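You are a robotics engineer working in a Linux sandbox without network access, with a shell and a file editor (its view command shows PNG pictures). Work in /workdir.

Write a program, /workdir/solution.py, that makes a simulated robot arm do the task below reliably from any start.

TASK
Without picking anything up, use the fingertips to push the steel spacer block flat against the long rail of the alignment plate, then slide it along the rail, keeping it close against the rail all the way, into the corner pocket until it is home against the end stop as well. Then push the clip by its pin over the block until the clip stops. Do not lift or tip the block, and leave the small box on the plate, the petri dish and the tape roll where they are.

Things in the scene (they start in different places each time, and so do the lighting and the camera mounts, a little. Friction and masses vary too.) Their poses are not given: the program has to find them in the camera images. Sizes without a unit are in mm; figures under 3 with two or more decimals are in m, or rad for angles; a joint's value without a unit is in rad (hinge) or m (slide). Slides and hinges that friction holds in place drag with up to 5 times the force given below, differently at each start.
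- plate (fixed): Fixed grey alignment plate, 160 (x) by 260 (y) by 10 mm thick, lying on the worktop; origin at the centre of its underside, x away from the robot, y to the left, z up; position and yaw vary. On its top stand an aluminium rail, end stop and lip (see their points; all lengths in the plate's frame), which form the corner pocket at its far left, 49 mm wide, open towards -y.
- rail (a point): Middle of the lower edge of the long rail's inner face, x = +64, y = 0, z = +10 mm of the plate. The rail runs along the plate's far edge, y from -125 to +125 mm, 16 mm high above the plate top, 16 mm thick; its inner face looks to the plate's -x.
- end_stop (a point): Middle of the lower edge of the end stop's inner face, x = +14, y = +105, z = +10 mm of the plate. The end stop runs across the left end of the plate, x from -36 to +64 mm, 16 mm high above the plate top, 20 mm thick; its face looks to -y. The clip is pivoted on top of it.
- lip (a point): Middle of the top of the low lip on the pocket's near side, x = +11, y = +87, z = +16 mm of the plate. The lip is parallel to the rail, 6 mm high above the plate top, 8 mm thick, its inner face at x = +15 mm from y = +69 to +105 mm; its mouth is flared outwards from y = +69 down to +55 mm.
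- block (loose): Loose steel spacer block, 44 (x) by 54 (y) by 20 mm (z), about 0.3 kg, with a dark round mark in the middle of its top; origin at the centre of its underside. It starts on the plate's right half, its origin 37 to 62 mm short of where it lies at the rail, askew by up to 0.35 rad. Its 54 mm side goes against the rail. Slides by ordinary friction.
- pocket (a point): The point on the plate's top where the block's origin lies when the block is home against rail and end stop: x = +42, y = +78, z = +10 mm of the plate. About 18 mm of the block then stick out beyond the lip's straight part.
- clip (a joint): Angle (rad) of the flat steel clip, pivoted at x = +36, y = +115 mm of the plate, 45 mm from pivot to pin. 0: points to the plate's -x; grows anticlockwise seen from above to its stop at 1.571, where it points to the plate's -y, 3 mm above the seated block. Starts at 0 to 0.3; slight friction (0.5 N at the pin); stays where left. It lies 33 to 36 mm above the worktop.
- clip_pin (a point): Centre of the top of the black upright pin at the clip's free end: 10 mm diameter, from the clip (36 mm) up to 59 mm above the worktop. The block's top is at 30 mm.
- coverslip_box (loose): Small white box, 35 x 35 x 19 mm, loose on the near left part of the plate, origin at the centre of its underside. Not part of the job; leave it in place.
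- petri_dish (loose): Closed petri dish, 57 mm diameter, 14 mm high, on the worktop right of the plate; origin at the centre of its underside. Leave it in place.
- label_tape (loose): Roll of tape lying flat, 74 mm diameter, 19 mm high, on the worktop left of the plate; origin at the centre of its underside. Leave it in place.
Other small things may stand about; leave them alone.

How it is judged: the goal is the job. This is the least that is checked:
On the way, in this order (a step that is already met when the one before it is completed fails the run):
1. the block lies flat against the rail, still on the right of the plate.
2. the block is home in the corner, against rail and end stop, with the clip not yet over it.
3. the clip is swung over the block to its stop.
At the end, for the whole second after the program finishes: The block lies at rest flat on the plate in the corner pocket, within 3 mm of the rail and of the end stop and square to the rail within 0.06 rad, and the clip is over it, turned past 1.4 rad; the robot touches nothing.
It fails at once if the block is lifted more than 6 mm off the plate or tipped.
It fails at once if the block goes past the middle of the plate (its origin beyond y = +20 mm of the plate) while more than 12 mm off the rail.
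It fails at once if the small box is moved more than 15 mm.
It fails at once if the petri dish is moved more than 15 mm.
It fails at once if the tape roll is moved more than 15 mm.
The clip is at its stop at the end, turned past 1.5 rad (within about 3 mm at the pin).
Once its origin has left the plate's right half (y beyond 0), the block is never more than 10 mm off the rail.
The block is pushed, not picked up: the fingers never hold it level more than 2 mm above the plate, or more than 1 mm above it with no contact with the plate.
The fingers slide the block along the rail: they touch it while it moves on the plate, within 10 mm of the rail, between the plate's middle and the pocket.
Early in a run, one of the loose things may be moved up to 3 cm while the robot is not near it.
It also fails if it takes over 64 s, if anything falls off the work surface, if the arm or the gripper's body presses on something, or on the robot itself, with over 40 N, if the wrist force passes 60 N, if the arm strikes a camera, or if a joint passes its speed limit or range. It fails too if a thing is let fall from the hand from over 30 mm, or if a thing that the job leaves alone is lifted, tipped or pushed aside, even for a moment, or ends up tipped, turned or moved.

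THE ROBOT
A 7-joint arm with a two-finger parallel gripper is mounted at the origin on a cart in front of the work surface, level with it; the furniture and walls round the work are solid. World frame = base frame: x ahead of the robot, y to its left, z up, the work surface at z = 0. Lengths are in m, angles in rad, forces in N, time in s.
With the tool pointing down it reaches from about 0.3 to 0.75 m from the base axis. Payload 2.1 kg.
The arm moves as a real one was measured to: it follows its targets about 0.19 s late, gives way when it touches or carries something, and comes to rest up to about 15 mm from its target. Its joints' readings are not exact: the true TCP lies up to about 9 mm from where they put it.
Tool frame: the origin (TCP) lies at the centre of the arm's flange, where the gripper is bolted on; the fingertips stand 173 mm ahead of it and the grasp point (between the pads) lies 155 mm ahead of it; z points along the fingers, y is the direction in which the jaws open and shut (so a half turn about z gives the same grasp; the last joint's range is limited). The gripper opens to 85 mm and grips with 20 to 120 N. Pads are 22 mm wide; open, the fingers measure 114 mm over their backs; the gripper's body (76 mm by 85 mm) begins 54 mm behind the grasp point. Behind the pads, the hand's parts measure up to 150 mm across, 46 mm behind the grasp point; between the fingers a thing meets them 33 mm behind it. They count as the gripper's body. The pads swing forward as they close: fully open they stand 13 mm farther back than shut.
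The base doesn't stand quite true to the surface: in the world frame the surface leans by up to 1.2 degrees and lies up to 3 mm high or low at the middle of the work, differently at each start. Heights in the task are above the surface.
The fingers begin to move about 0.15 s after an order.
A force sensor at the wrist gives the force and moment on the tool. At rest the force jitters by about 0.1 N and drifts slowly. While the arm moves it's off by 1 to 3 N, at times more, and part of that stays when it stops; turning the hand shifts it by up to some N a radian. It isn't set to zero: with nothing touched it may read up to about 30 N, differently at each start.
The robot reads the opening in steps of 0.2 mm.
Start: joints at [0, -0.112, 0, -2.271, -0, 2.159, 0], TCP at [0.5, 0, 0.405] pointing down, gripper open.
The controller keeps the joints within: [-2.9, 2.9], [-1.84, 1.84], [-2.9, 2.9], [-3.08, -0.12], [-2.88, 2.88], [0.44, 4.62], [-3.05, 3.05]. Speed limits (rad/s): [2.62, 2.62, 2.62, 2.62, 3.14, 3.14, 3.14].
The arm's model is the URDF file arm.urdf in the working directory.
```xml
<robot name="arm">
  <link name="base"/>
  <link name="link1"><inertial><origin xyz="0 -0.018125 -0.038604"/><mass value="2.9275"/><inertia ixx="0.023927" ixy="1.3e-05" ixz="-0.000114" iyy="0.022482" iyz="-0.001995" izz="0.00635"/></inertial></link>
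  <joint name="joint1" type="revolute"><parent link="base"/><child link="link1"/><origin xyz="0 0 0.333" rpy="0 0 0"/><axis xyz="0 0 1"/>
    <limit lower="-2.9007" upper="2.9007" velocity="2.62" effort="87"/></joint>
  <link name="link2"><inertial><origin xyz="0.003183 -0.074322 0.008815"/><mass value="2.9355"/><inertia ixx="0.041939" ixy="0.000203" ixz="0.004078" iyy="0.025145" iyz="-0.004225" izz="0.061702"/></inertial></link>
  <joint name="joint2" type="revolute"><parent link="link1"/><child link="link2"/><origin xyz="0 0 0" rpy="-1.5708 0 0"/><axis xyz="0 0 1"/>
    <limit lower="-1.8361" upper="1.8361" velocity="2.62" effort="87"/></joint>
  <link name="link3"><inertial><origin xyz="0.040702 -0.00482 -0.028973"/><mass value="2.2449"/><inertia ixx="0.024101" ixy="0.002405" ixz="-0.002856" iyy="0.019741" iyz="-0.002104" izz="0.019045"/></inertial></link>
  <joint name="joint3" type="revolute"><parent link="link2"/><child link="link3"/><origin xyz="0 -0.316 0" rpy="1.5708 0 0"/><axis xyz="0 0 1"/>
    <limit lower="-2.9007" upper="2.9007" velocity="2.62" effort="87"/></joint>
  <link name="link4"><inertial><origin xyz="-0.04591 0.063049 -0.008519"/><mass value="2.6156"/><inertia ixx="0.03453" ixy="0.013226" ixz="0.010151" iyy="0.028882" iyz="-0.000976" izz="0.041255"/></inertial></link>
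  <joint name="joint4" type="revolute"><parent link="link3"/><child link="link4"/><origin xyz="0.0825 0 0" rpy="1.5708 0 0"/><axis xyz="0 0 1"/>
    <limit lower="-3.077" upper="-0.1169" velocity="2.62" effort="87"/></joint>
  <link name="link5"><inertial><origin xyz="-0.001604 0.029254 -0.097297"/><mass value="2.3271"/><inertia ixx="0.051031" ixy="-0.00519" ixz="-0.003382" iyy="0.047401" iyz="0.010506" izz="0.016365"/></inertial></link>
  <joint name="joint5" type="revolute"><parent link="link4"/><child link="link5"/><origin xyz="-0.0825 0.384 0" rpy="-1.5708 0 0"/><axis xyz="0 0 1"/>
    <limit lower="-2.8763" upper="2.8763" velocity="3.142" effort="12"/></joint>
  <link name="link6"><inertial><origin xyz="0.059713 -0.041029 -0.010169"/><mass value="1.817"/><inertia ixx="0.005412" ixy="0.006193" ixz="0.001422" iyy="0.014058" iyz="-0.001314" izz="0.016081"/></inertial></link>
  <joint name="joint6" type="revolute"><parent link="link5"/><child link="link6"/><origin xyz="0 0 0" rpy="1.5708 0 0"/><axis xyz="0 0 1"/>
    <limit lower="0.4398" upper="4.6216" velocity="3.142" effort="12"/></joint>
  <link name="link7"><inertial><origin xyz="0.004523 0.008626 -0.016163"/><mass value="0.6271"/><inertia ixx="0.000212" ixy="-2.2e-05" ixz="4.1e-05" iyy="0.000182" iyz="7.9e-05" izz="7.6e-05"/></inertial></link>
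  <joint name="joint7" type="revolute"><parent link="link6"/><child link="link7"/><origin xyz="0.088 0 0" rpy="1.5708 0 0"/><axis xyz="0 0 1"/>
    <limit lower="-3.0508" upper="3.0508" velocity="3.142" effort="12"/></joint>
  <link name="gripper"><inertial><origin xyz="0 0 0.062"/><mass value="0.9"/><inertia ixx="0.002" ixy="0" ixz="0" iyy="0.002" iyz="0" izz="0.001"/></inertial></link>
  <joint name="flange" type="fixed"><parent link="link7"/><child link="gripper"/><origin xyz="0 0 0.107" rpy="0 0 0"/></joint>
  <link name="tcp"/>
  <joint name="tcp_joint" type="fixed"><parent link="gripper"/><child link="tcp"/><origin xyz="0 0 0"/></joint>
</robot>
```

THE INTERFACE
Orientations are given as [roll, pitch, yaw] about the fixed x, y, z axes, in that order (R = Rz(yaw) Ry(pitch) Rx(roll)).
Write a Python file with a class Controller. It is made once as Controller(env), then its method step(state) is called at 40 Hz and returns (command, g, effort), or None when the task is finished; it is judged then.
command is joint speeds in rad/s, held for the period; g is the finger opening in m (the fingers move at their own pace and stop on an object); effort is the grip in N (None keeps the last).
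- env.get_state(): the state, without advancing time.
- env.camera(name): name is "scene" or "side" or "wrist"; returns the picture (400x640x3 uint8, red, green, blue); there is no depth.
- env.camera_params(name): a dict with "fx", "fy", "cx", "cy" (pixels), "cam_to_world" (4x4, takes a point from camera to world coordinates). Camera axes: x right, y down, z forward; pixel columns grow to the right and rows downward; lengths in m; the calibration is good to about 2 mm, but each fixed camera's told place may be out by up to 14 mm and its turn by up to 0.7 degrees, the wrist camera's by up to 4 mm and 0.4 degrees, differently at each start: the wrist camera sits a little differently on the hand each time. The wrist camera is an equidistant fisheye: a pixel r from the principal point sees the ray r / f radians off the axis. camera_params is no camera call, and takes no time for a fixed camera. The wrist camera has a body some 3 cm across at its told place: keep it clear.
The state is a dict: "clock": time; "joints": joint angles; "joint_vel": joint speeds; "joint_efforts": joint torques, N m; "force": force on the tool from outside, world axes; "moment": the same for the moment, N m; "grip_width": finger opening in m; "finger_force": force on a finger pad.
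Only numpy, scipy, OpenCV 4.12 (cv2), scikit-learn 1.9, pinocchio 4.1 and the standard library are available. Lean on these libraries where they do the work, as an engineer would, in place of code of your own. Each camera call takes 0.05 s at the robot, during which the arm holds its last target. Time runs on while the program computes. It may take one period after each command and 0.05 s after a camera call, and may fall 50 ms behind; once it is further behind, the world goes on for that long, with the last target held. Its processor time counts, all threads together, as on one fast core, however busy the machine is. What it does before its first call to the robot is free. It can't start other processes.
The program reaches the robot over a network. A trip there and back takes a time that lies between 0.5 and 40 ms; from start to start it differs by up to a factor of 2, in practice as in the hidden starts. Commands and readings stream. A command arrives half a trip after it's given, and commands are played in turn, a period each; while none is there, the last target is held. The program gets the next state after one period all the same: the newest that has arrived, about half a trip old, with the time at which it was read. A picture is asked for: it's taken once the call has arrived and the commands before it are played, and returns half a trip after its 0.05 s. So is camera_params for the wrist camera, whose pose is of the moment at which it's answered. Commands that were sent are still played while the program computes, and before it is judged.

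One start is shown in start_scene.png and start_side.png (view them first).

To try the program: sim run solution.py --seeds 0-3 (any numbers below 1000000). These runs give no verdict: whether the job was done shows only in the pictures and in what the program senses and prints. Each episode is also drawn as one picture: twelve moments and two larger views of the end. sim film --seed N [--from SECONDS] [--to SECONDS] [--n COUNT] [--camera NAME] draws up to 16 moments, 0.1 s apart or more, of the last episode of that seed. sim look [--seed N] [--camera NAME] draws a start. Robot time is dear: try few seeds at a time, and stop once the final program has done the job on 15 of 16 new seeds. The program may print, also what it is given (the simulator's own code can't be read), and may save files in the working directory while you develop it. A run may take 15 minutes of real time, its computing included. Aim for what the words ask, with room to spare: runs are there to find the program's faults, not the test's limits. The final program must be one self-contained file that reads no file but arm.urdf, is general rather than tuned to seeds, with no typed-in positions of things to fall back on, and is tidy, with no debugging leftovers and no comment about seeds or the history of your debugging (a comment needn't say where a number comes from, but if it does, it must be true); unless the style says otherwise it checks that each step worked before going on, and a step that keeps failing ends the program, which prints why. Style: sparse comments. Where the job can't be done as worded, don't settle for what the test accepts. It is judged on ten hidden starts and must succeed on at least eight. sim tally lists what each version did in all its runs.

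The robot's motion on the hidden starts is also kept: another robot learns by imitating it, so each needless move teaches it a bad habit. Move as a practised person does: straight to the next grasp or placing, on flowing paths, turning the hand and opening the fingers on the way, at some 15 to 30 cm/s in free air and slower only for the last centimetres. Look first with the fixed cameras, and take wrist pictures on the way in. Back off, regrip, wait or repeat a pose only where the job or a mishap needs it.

View /workdir/start_scene.png

View /workdir/start_side.png

```bash
cd /workdir; ls -la; sim --help; sim run --help; sim look --help; sim film --help; nproc; python3 -V
```

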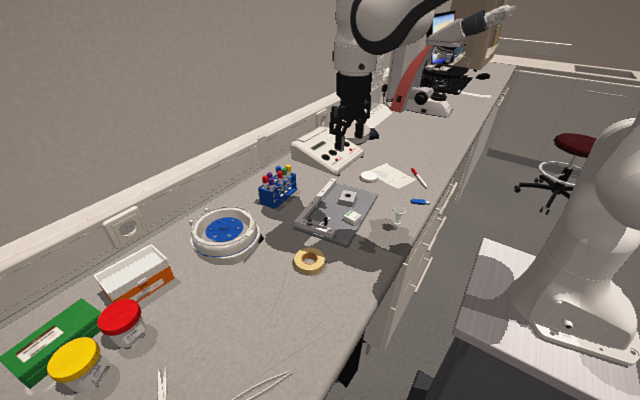

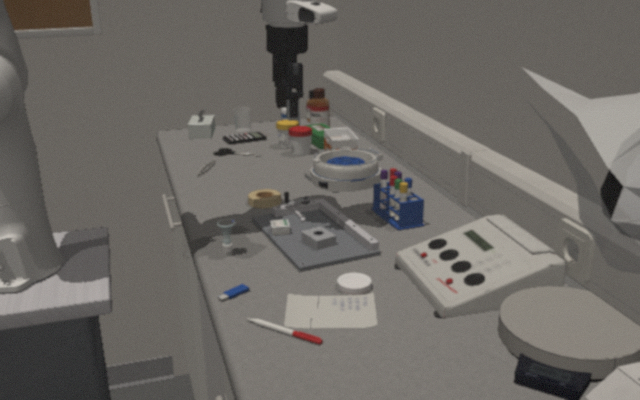

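```text
total 780
drwxr-xr-x  3 agent agent   4096 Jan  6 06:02 .
drwxr-xr-x 23 root  root    4096 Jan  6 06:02 ..
-rw-r--r--  1 agent agent   3543 Jan  1  1970 arm.urdf
drwxr-xr-x  2 agent agent   4096 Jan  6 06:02 pics
-rw-r--r--  1 agent agent 386291 Jan  1  1970 start_scene.png
-rw-r--r--  1 agent agent 391791 Jan  1  1970 start_side.png
usage: sim [-h] {run,look,film,tally} ...

positional arguments:
  {run,look,film,tally}

options:
  -h, --help            show this help message and exit
usage: sim run [-h] [--seeds SEEDS] [--film] program

positional arguments:
  program

options:
  -h, --help     show this help message and exit
  --seeds SEEDS
  --film
usage: sim look [-h] [--seed SEED] [--camera CAMERA]

options:
  -h, --help       show this help message and exit
  --seed SEED
  --camera CAMERA
usage: sim film [-h] [--seed SEED] [--from START] [--to STOP] [--n N]
                [--camera CAMERA]

options:
  -h, --help       show this help message and exit
  --seed SEED
  --from START
  --to STOP
  --n N
  --camera CAMERA
4
Python 3.13.15
```

```bash
cd /workdir; for s in 0 1 2; do for c in wrist scene side; do sim look --seed $s --camera $c; done; done; ls pics; sim tally
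```

```text
picture: /workdir/pics/look_1.png
picture: /workdir/pics/look_2.png
picture: /workdir/pics/look_3.png
picture: /workdir/pics/look_4.png
picture: /workdir/pics/look_5.png
picture: /workdir/pics/look_6.png
picture: /workdir/pics/look_7.png
picture: /workdir/pics/look_8.png
picture: /workdir/pics/look_9.png
look_1.png
look_2.png
look_3.png
look_4.png
look_5.png
look_6.png
look_7.png
look_8.png
look_9.png
no runs yet
```

```bash
cd /workdir; python3 -c "
import cv2,numpy as np
im=[cv2.imread(f'pics/look_{i}.png') for i in range(1,10)]
print([i.shape for i in im])
cv2.imwrite('m.png',np.vstack([np.hstack(im[i*3:i*3+3]) for i in range(3)]))"
```

View /workdir/m.png

```text
[(400, 640, 3), (400, 640, 3), (400, 640, 3), (400, 640, 3), (400, 640, 3), (400, 640, 3), (400, 640, 3), (400, 640, 3), (400, 640, 3)]
```

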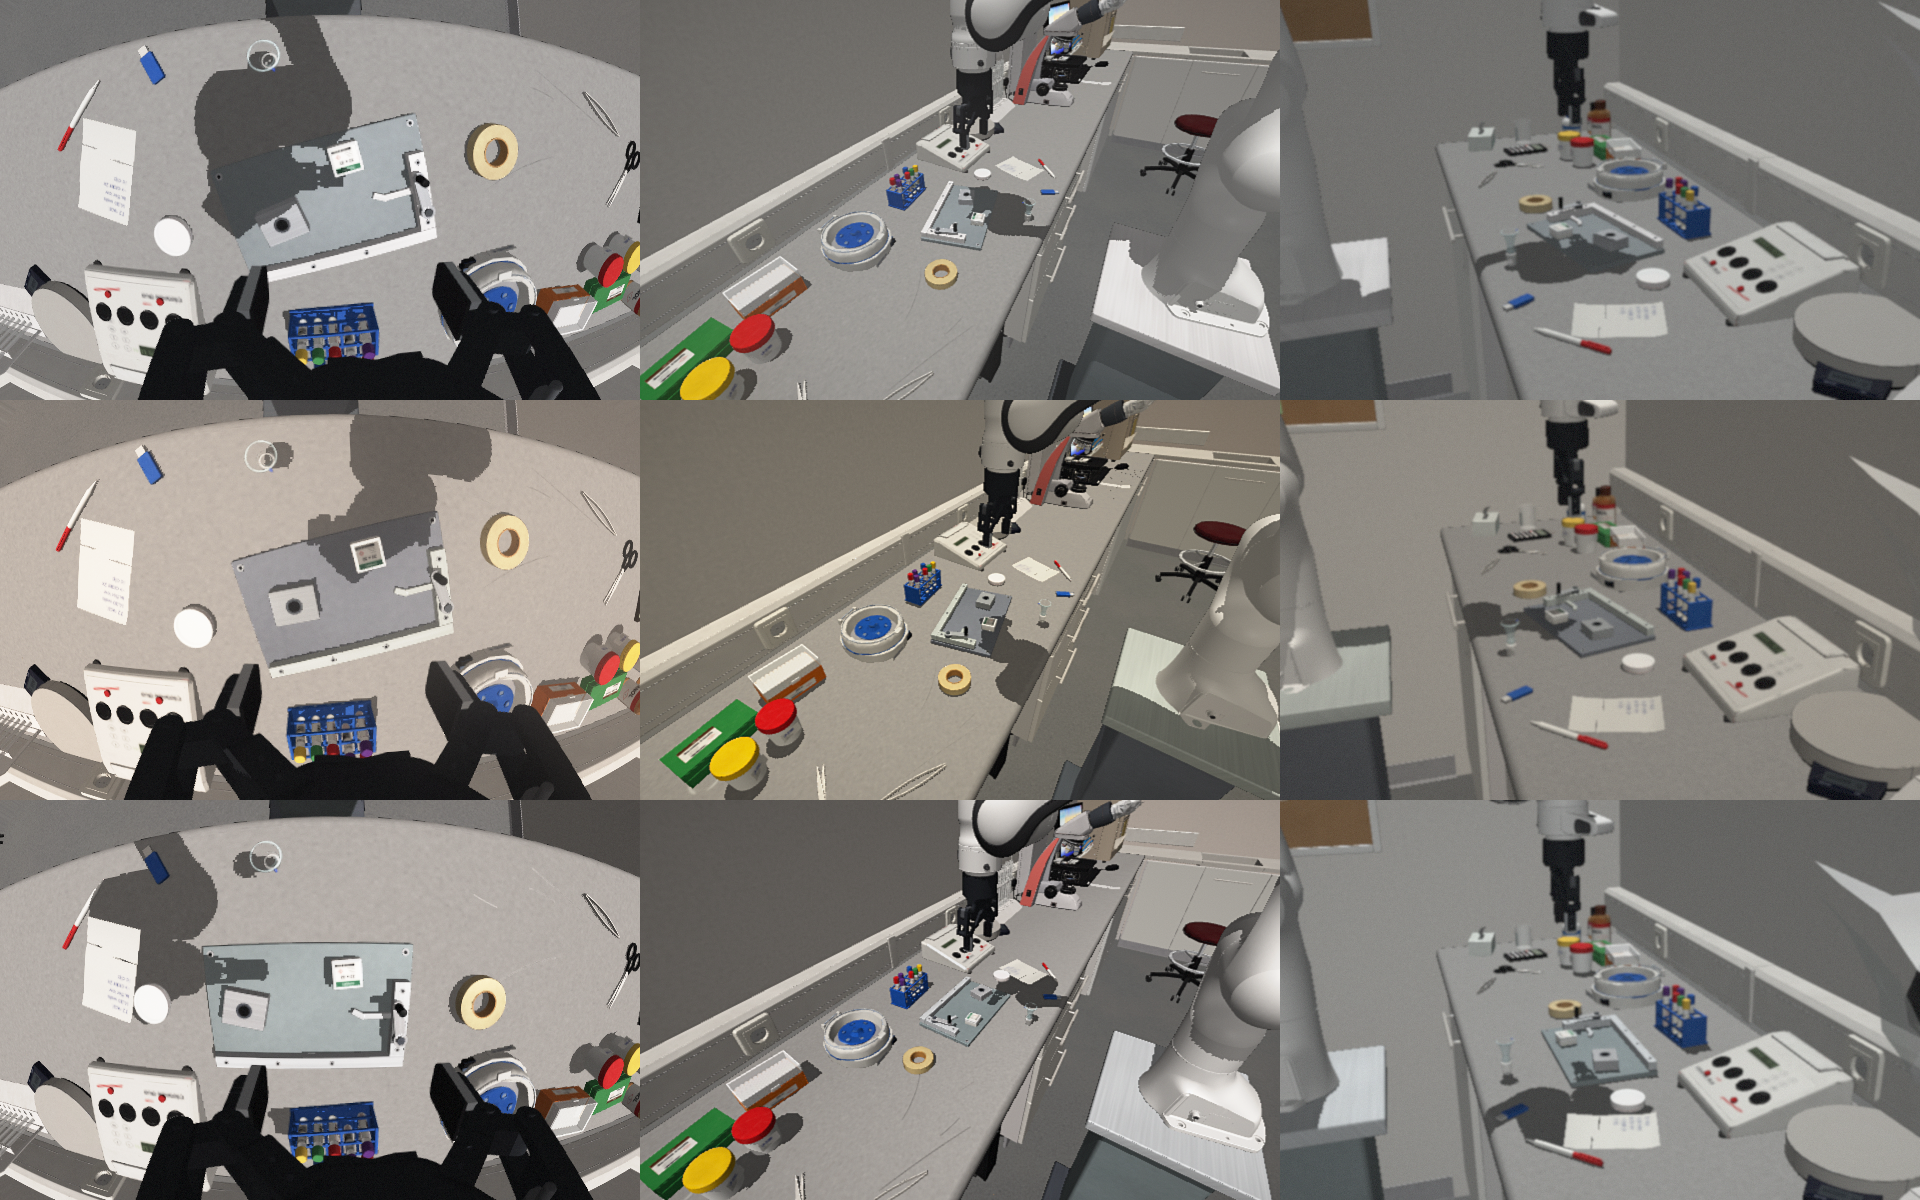

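```bash
cd /workdir; mkdir -p data; cat > probe.py <<'E'
import numpy as np, pinocchio as pin, pickle, time
class Controller:
    def __init__(s, env):
        s.env=env; s.m=pin.buildModelFromUrdf('arm.urdf'); s.d=s.m.createData(); s.f=s.m.getFrameId('tcp')
        s.log=[]; s.pics=[]; s.g=s.run()
    def fk(s,q):
        pin.framesForwardKinematics(s.m,s.d,q); return s.d.oMf[s.f].homogeneous.copy()
    def snap(s,n):
        a=s.env.get_state(); im=s.env.camera(n); b=s.env.get_state(); p=s.env.camera_params(n); c=s.env.get_state()
        s.pics.append(dict(n=n,im=im,p=p,st=(a,b,c)))
    def step(s,st):
        s.st=st; return next(s.g,None)
    def move(s,dp,T,g,snaps=()):
        n=int(T*40); T0=s.fk(s.q)
        for i in range(1,n+1):
            u=i/n; w=u**3*(10-15*u+6*u*u); C=s.fk(s.q)
            e=np.r_[T0[:3,3]+w*np.array(dp)-C[:3,3], pin.log3(T0[:3,:3]@C[:3,:3].T)]
            J=pin.computeFrameJacobian(s.m,s.d,s.q,s.f,pin.LOCAL_WORLD_ALIGNED)
            dq=np.linalg.pinv(J)@e; s.q=s.q+dq; s.log.append((s.st,s.q.copy()))
            if i in snaps: s.snap('wrist')
            yield dq*40,g,40
    def run(s):
        s.q=np.array(s.st['joints'])
        for n in('wrist','scene','side'): s.snap(n)
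        yield from s.move([-.02,-.06,-.14],1.0,.024,(20,30))
        yield from s.move([0,0,0],.6,.024); s.snap('wrist')
        yield from s.move([.02,.10,0],.8,0)
        yield from s.move([0,0,0],.5,0); s.snap('wrist'); s.snap('side'); s.snap('scene')
        k=int(time.time()*1000)%10**9
        import zlib
        k=zlib.crc32(s.pics[0]['im'].tobytes())
        pickle.dump((s.log,s.pics),open(f'data/p{k}.pkl','wb')); print(k, s.pics[0]['p'], s.st)
E
sim run probe.py --seeds 0-5; ls data
```

```text
seed 0: ran (4.81 s)
  peaks (forces smoothed over 0.04 s; joint_speed as a share of its limit): {'wrist_N': 1.56, 'joint_speed': 0.19}
  printed:
    155837595 {'fx': 309.70691628693146, 'fy': 309.70691628693146, 'cx': 315.88338884785185, 'cy': 199.86072549652496, 'cam_to_world': array([[ 2.83173519e-04,  9.44039524e-01,  3.29832226e-01,
             4.14759580e-01],
           [ 9.99999416e-01,  7.68145080e-05, -1.07839458e-03,
            -1.73417562e-02],
           [-1.04338301e-03,  3.29832339e-01, -9.44038950e-01,
             3.73955917e-01],
           [ 0.00000000e+00,  0.00000000e+00,  0.00000000e+00,
             1.00000000e+00]])} {'clock': 3.3167, 'joints': array([ 5.65392074e-02,  1.19886452e-01,  2.59374352e-02, -2.39642443e+00,
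            8.29913464e-06,  2.51699840e+00,  6.88652518e-02]), 'joint_vel': array([-1.82316763e-04,  2.15629377e-04, -2.07029600e-04,  1.39548274e-05,
           -3.16264947e-04, -1.02421133e-05,  9.87347565e-05]), 'joint_efforts': array([ -0.88598363, -30.10336253,  -0.67079171,  19.2692065 ,
             0.41123703,   2.43623219,   0.3409994 ]), 'force': array([  9.60125522,  18.83347437, -31.9314778 ]), 'moment': array([ 0.33766638, -0.2547878 , -0.04453206]), 'finger_force': 0.0, 'grip_width': 0.0}
seed 1: ran (4.76 s)
  peaks (forces smoothed over 0.04 s; joint_speed as a share of its limit): {'wrist_N': 1.54, 'joint_speed': 0.19}
  printed:
    2286573511 {'fx': 309.70691628693146, 'fy': 309.70691628693146, 'cx': 315.88338884785185, 'cy': 199.86072549652496, 'cam_to_world': array([[ 2.83268050e-04,  9.44041939e-01,  3.29825314e-01,
             4.14759586e-01],
           [ 9.99999416e-01,  7.67161203e-05, -1.07842274e-03,
            -1.73432552e-02],
           [-1.04337921e-03,  3.29825427e-01, -9.44041365e-01,
             3.73952248e-01],
           [ 0.00000000e+00,  0.00000000e+00,  0.00000000e+00,
             1.00000000e+00]])} {'clock': 3.275, 'joints': array([ 5.65145749e-02,  1.19921352e-01,  2.59667216e-02, -2.39651859e+00,
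            4.82638373e-06,  2.51731426e+00,  6.88816795e-02]), 'joint_vel': array([-1.13969799e-05, -2.18841641e-04, -8.98942934e-05,  4.38692926e-04,
           -5.49387576e-04, -6.24701281e-05, -1.17002620e-03]), 'joint_efforts': array([ -0.5727805 , -29.78701006,  -0.41002814,  19.57128401,
             0.39337171,   2.46213998,   0.34738373]), 'force': array([  3.15438383, -17.62510796,  -8.21422163]), 'moment': array([-0.05591813,  0.11691381, -0.26080991]), 'finger_force': 0.0, 'grip_width': 0.0}
seed 2: ran (4.8 s)
  peaks (forces smoothed over 0.04 s; joint_speed as a share of its limit): {'wrist_N': 1.58, 'joint_speed': 0.19}
  printed:
    918250070 {'fx': 309.70691628693146, 'fy': 309.70691628693146, 'cx': 315.88338884785185, 'cy': 199.86072549652496, 'cam_to_world': array([[ 2.83099551e-04,  9.44038848e-01,  3.29834161e-01,
             4.14760415e-01],
           [ 9.99999415e-01,  7.69302372e-05, -1.07849507e-03,
            -1.73495683e-02],
           [-1.04351547e-03,  3.29834273e-01, -9.44038274e-01,
             3.73955944e-01],
           [ 0.00000000e+00,  0.00000000e+00,  0.00000000e+00,
             1.00000000e+00]])} {'clock': 3.3083, 'joints': array([ 5.65414672e-02,  1.19896171e-01,  2.59282187e-02, -2.39642778e+00,
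            6.40654912e-06,  2.51699694e+00,  6.88700456e-02]), 'joint_vel': array([-0.00054587, -0.00074852, -0.00014142,  0.00050359,  0.00032863,
            0.0006441 ,  0.00047858]), 'joint_efforts': array([ -0.92176359, -30.17366345,  -0.73867439,  19.20853058,
             0.36104285,   2.42343408,   0.32227402]), 'force': array([ -0.54140854,  -7.34188029, -27.04996583]), 'moment': array([ 0.47500414, -0.05821971, -0.0049522 ]), 'finger_force': 0.0, 'grip_width': 0.0}
seed 3: ran (4.8 s)
  peaks (forces smoothed over 0.04 s; joint_speed as a share of its limit): {'wrist_N': 1.55, 'joint_speed': 0.19}
  printed:
    742154612 {'fx': 309.70691628693146, 'fy': 309.70691628693146, 'cx': 315.88338884785185, 'cy': 199.86072549652496, 'cam_to_world': array([[ 2.83371167e-04,  9.44035827e-01,  3.29842807e-01,
             4.14759080e-01],
           [ 9.99999416e-01,  7.66193697e-05, -1.07839984e-03,
            -1.73443097e-02],
           [-1.04332044e-03,  3.29842920e-01, -9.44035253e-01,
             3.73960203e-01],
           [ 0.00000000e+00,  0.00000000e+00,  0.00000000e+00,
             1.00000000e+00]])} {'clock': 3.3083, 'joints': array([ 5.65294758e-02,  1.19878950e-01,  2.59438261e-02, -2.39642933e+00,
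           -1.47885807e-05,  2.51701443e+00,  6.88689084e-02]), 'joint_vel': array([ 1.23408110e-04, -9.36634620e-05, -4.23584008e-04,  1.41836860e-03,
            2.30191187e-05, -5.16772369e-04, -8.17887193e-04]), 'joint_efforts': array([ -0.67952477, -30.42550129,  -0.48889928,  18.98129543,
             0.40399448,   2.37049528,   0.37718272]), 'force': array([ 8.76021248, -0.21624242,  0.50638454]), 'moment': array([ 0.00366077, -0.12340375,  0.01454369]), 'finger_force': 0.0, 'grip_width': 0.0}
seed 4: ran (4.82 s)
  peaks (forces smoothed over 0.04 s; joint_speed as a share of its limit): {'wrist_N': 1.54, 'joint_speed': 0.19}
  printed:
    786521338 {'fx': 309.70691628693146, 'fy': 309.70691628693146, 'cx': 315.88338884785185, 'cy': 199.86072549652496, 'cam_to_world': array([[ 2.83427322e-04,  9.44041264e-01,  3.29827246e-01,
             4.14759208e-01],
           [ 9.99999415e-01,  7.65805046e-05, -1.07851100e-03,
            -1.73414060e-02],
           [-1.04341722e-03,  3.29827359e-01, -9.44040690e-01,
             3.73953486e-01],
           [ 0.00000000e+00,  0.00000000e+00,  0.00000000e+00,
             1.00000000e+00]])} {'clock': 3.325, 'joints': array([ 5.65017970e-02,  1.19881000e-01,  2.59723615e-02, -2.39643761e+00,
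            7.93509225e-07,  2.51698901e+00,  6.88874011e-02]), 'joint_vel': array([ 0.00019599, -0.000269  ,  0.00088411, -0.00066165,  0.00109185,
            0.00060059,  0.00136239]), 'joint_efforts': array([ -0.48736868, -29.91377802,  -0.32496676,  19.500094  ,
             0.39184605,   2.46040885,   0.32970591]), 'force': array([-21.71465363,  -1.74171485,  -6.5681144 ]), 'moment': array([-0.00686166,  0.5937992 , -0.1189328 ]), 'finger_force': 0.0, 'grip_width': 0.0}
seed 5: ran (4.82 s)
  peaks (forces smoothed over 0.04 s; joint_speed as a share of its limit): {'wrist_N': 1.57, 'joint_speed': 0.19}
  printed:
    2958142851 {'fx': 309.70691628693146, 'fy': 309.70691628693146, 'cx': 315.88338884785185, 'cy': 199.86072549652496, 'cam_to_world': array([[ 2.71551656e-04,  9.44039494e-01,  3.29832322e-01,
             4.14760807e-01],
           [ 9.99999417e-01,  8.82056203e-05, -1.07576203e-03,
            -1.73439044e-02],
           [-1.04465490e-03,  3.29832422e-01, -9.44038920e-01,
             3.73954829e-01],
           [ 0.00000000e+00,  0.00000000e+00,  0.00000000e+00,
             1.00000000e+00]])} {'clock': 3.3167, 'joints': array([ 5.65513049e-02,  1.19892702e-01,  2.59437590e-02, -2.39643333e+00,
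            2.09340964e-06,  2.51698948e+00,  6.88696243e-02]), 'joint_vel': array([-0.00057859, -0.00046834,  0.00011783, -0.00051363,  0.00013323,
           -0.00040954,  0.00067324]), 'joint_efforts': array([ -1.08400027, -30.11291847,  -0.85386064,  19.2822698 ,
             0.38988156,   2.43792363,   0.33649622]), 'force': array([  4.67055039, -22.7946444 ,  -4.29194977]), 'moment': array([-1.50731329, -0.37453031,  0.37659086]), 'finger_force': 0.0, 'grip_width': 0.0}
seed 0 drawn, picture: /workdir/pics/film_6_0.png
seed 1 drawn, picture: /workdir/pics/film_6_1.png
seed 2 drawn, picture: /workdir/pics/film_6_2.png
seed 3 drawn, picture: /workdir/pics/film_6_3.png
seed 4 drawn, picture: /workdir/pics/film_6_4.png
seed 5 drawn, picture: /workdir/pics/film_6_5.png
6 run
p155837595.pkl
p2286573511.pkl
p2958142851.pkl
p742154612.pkl
p786521338.pkl
p918250070.pkl
```

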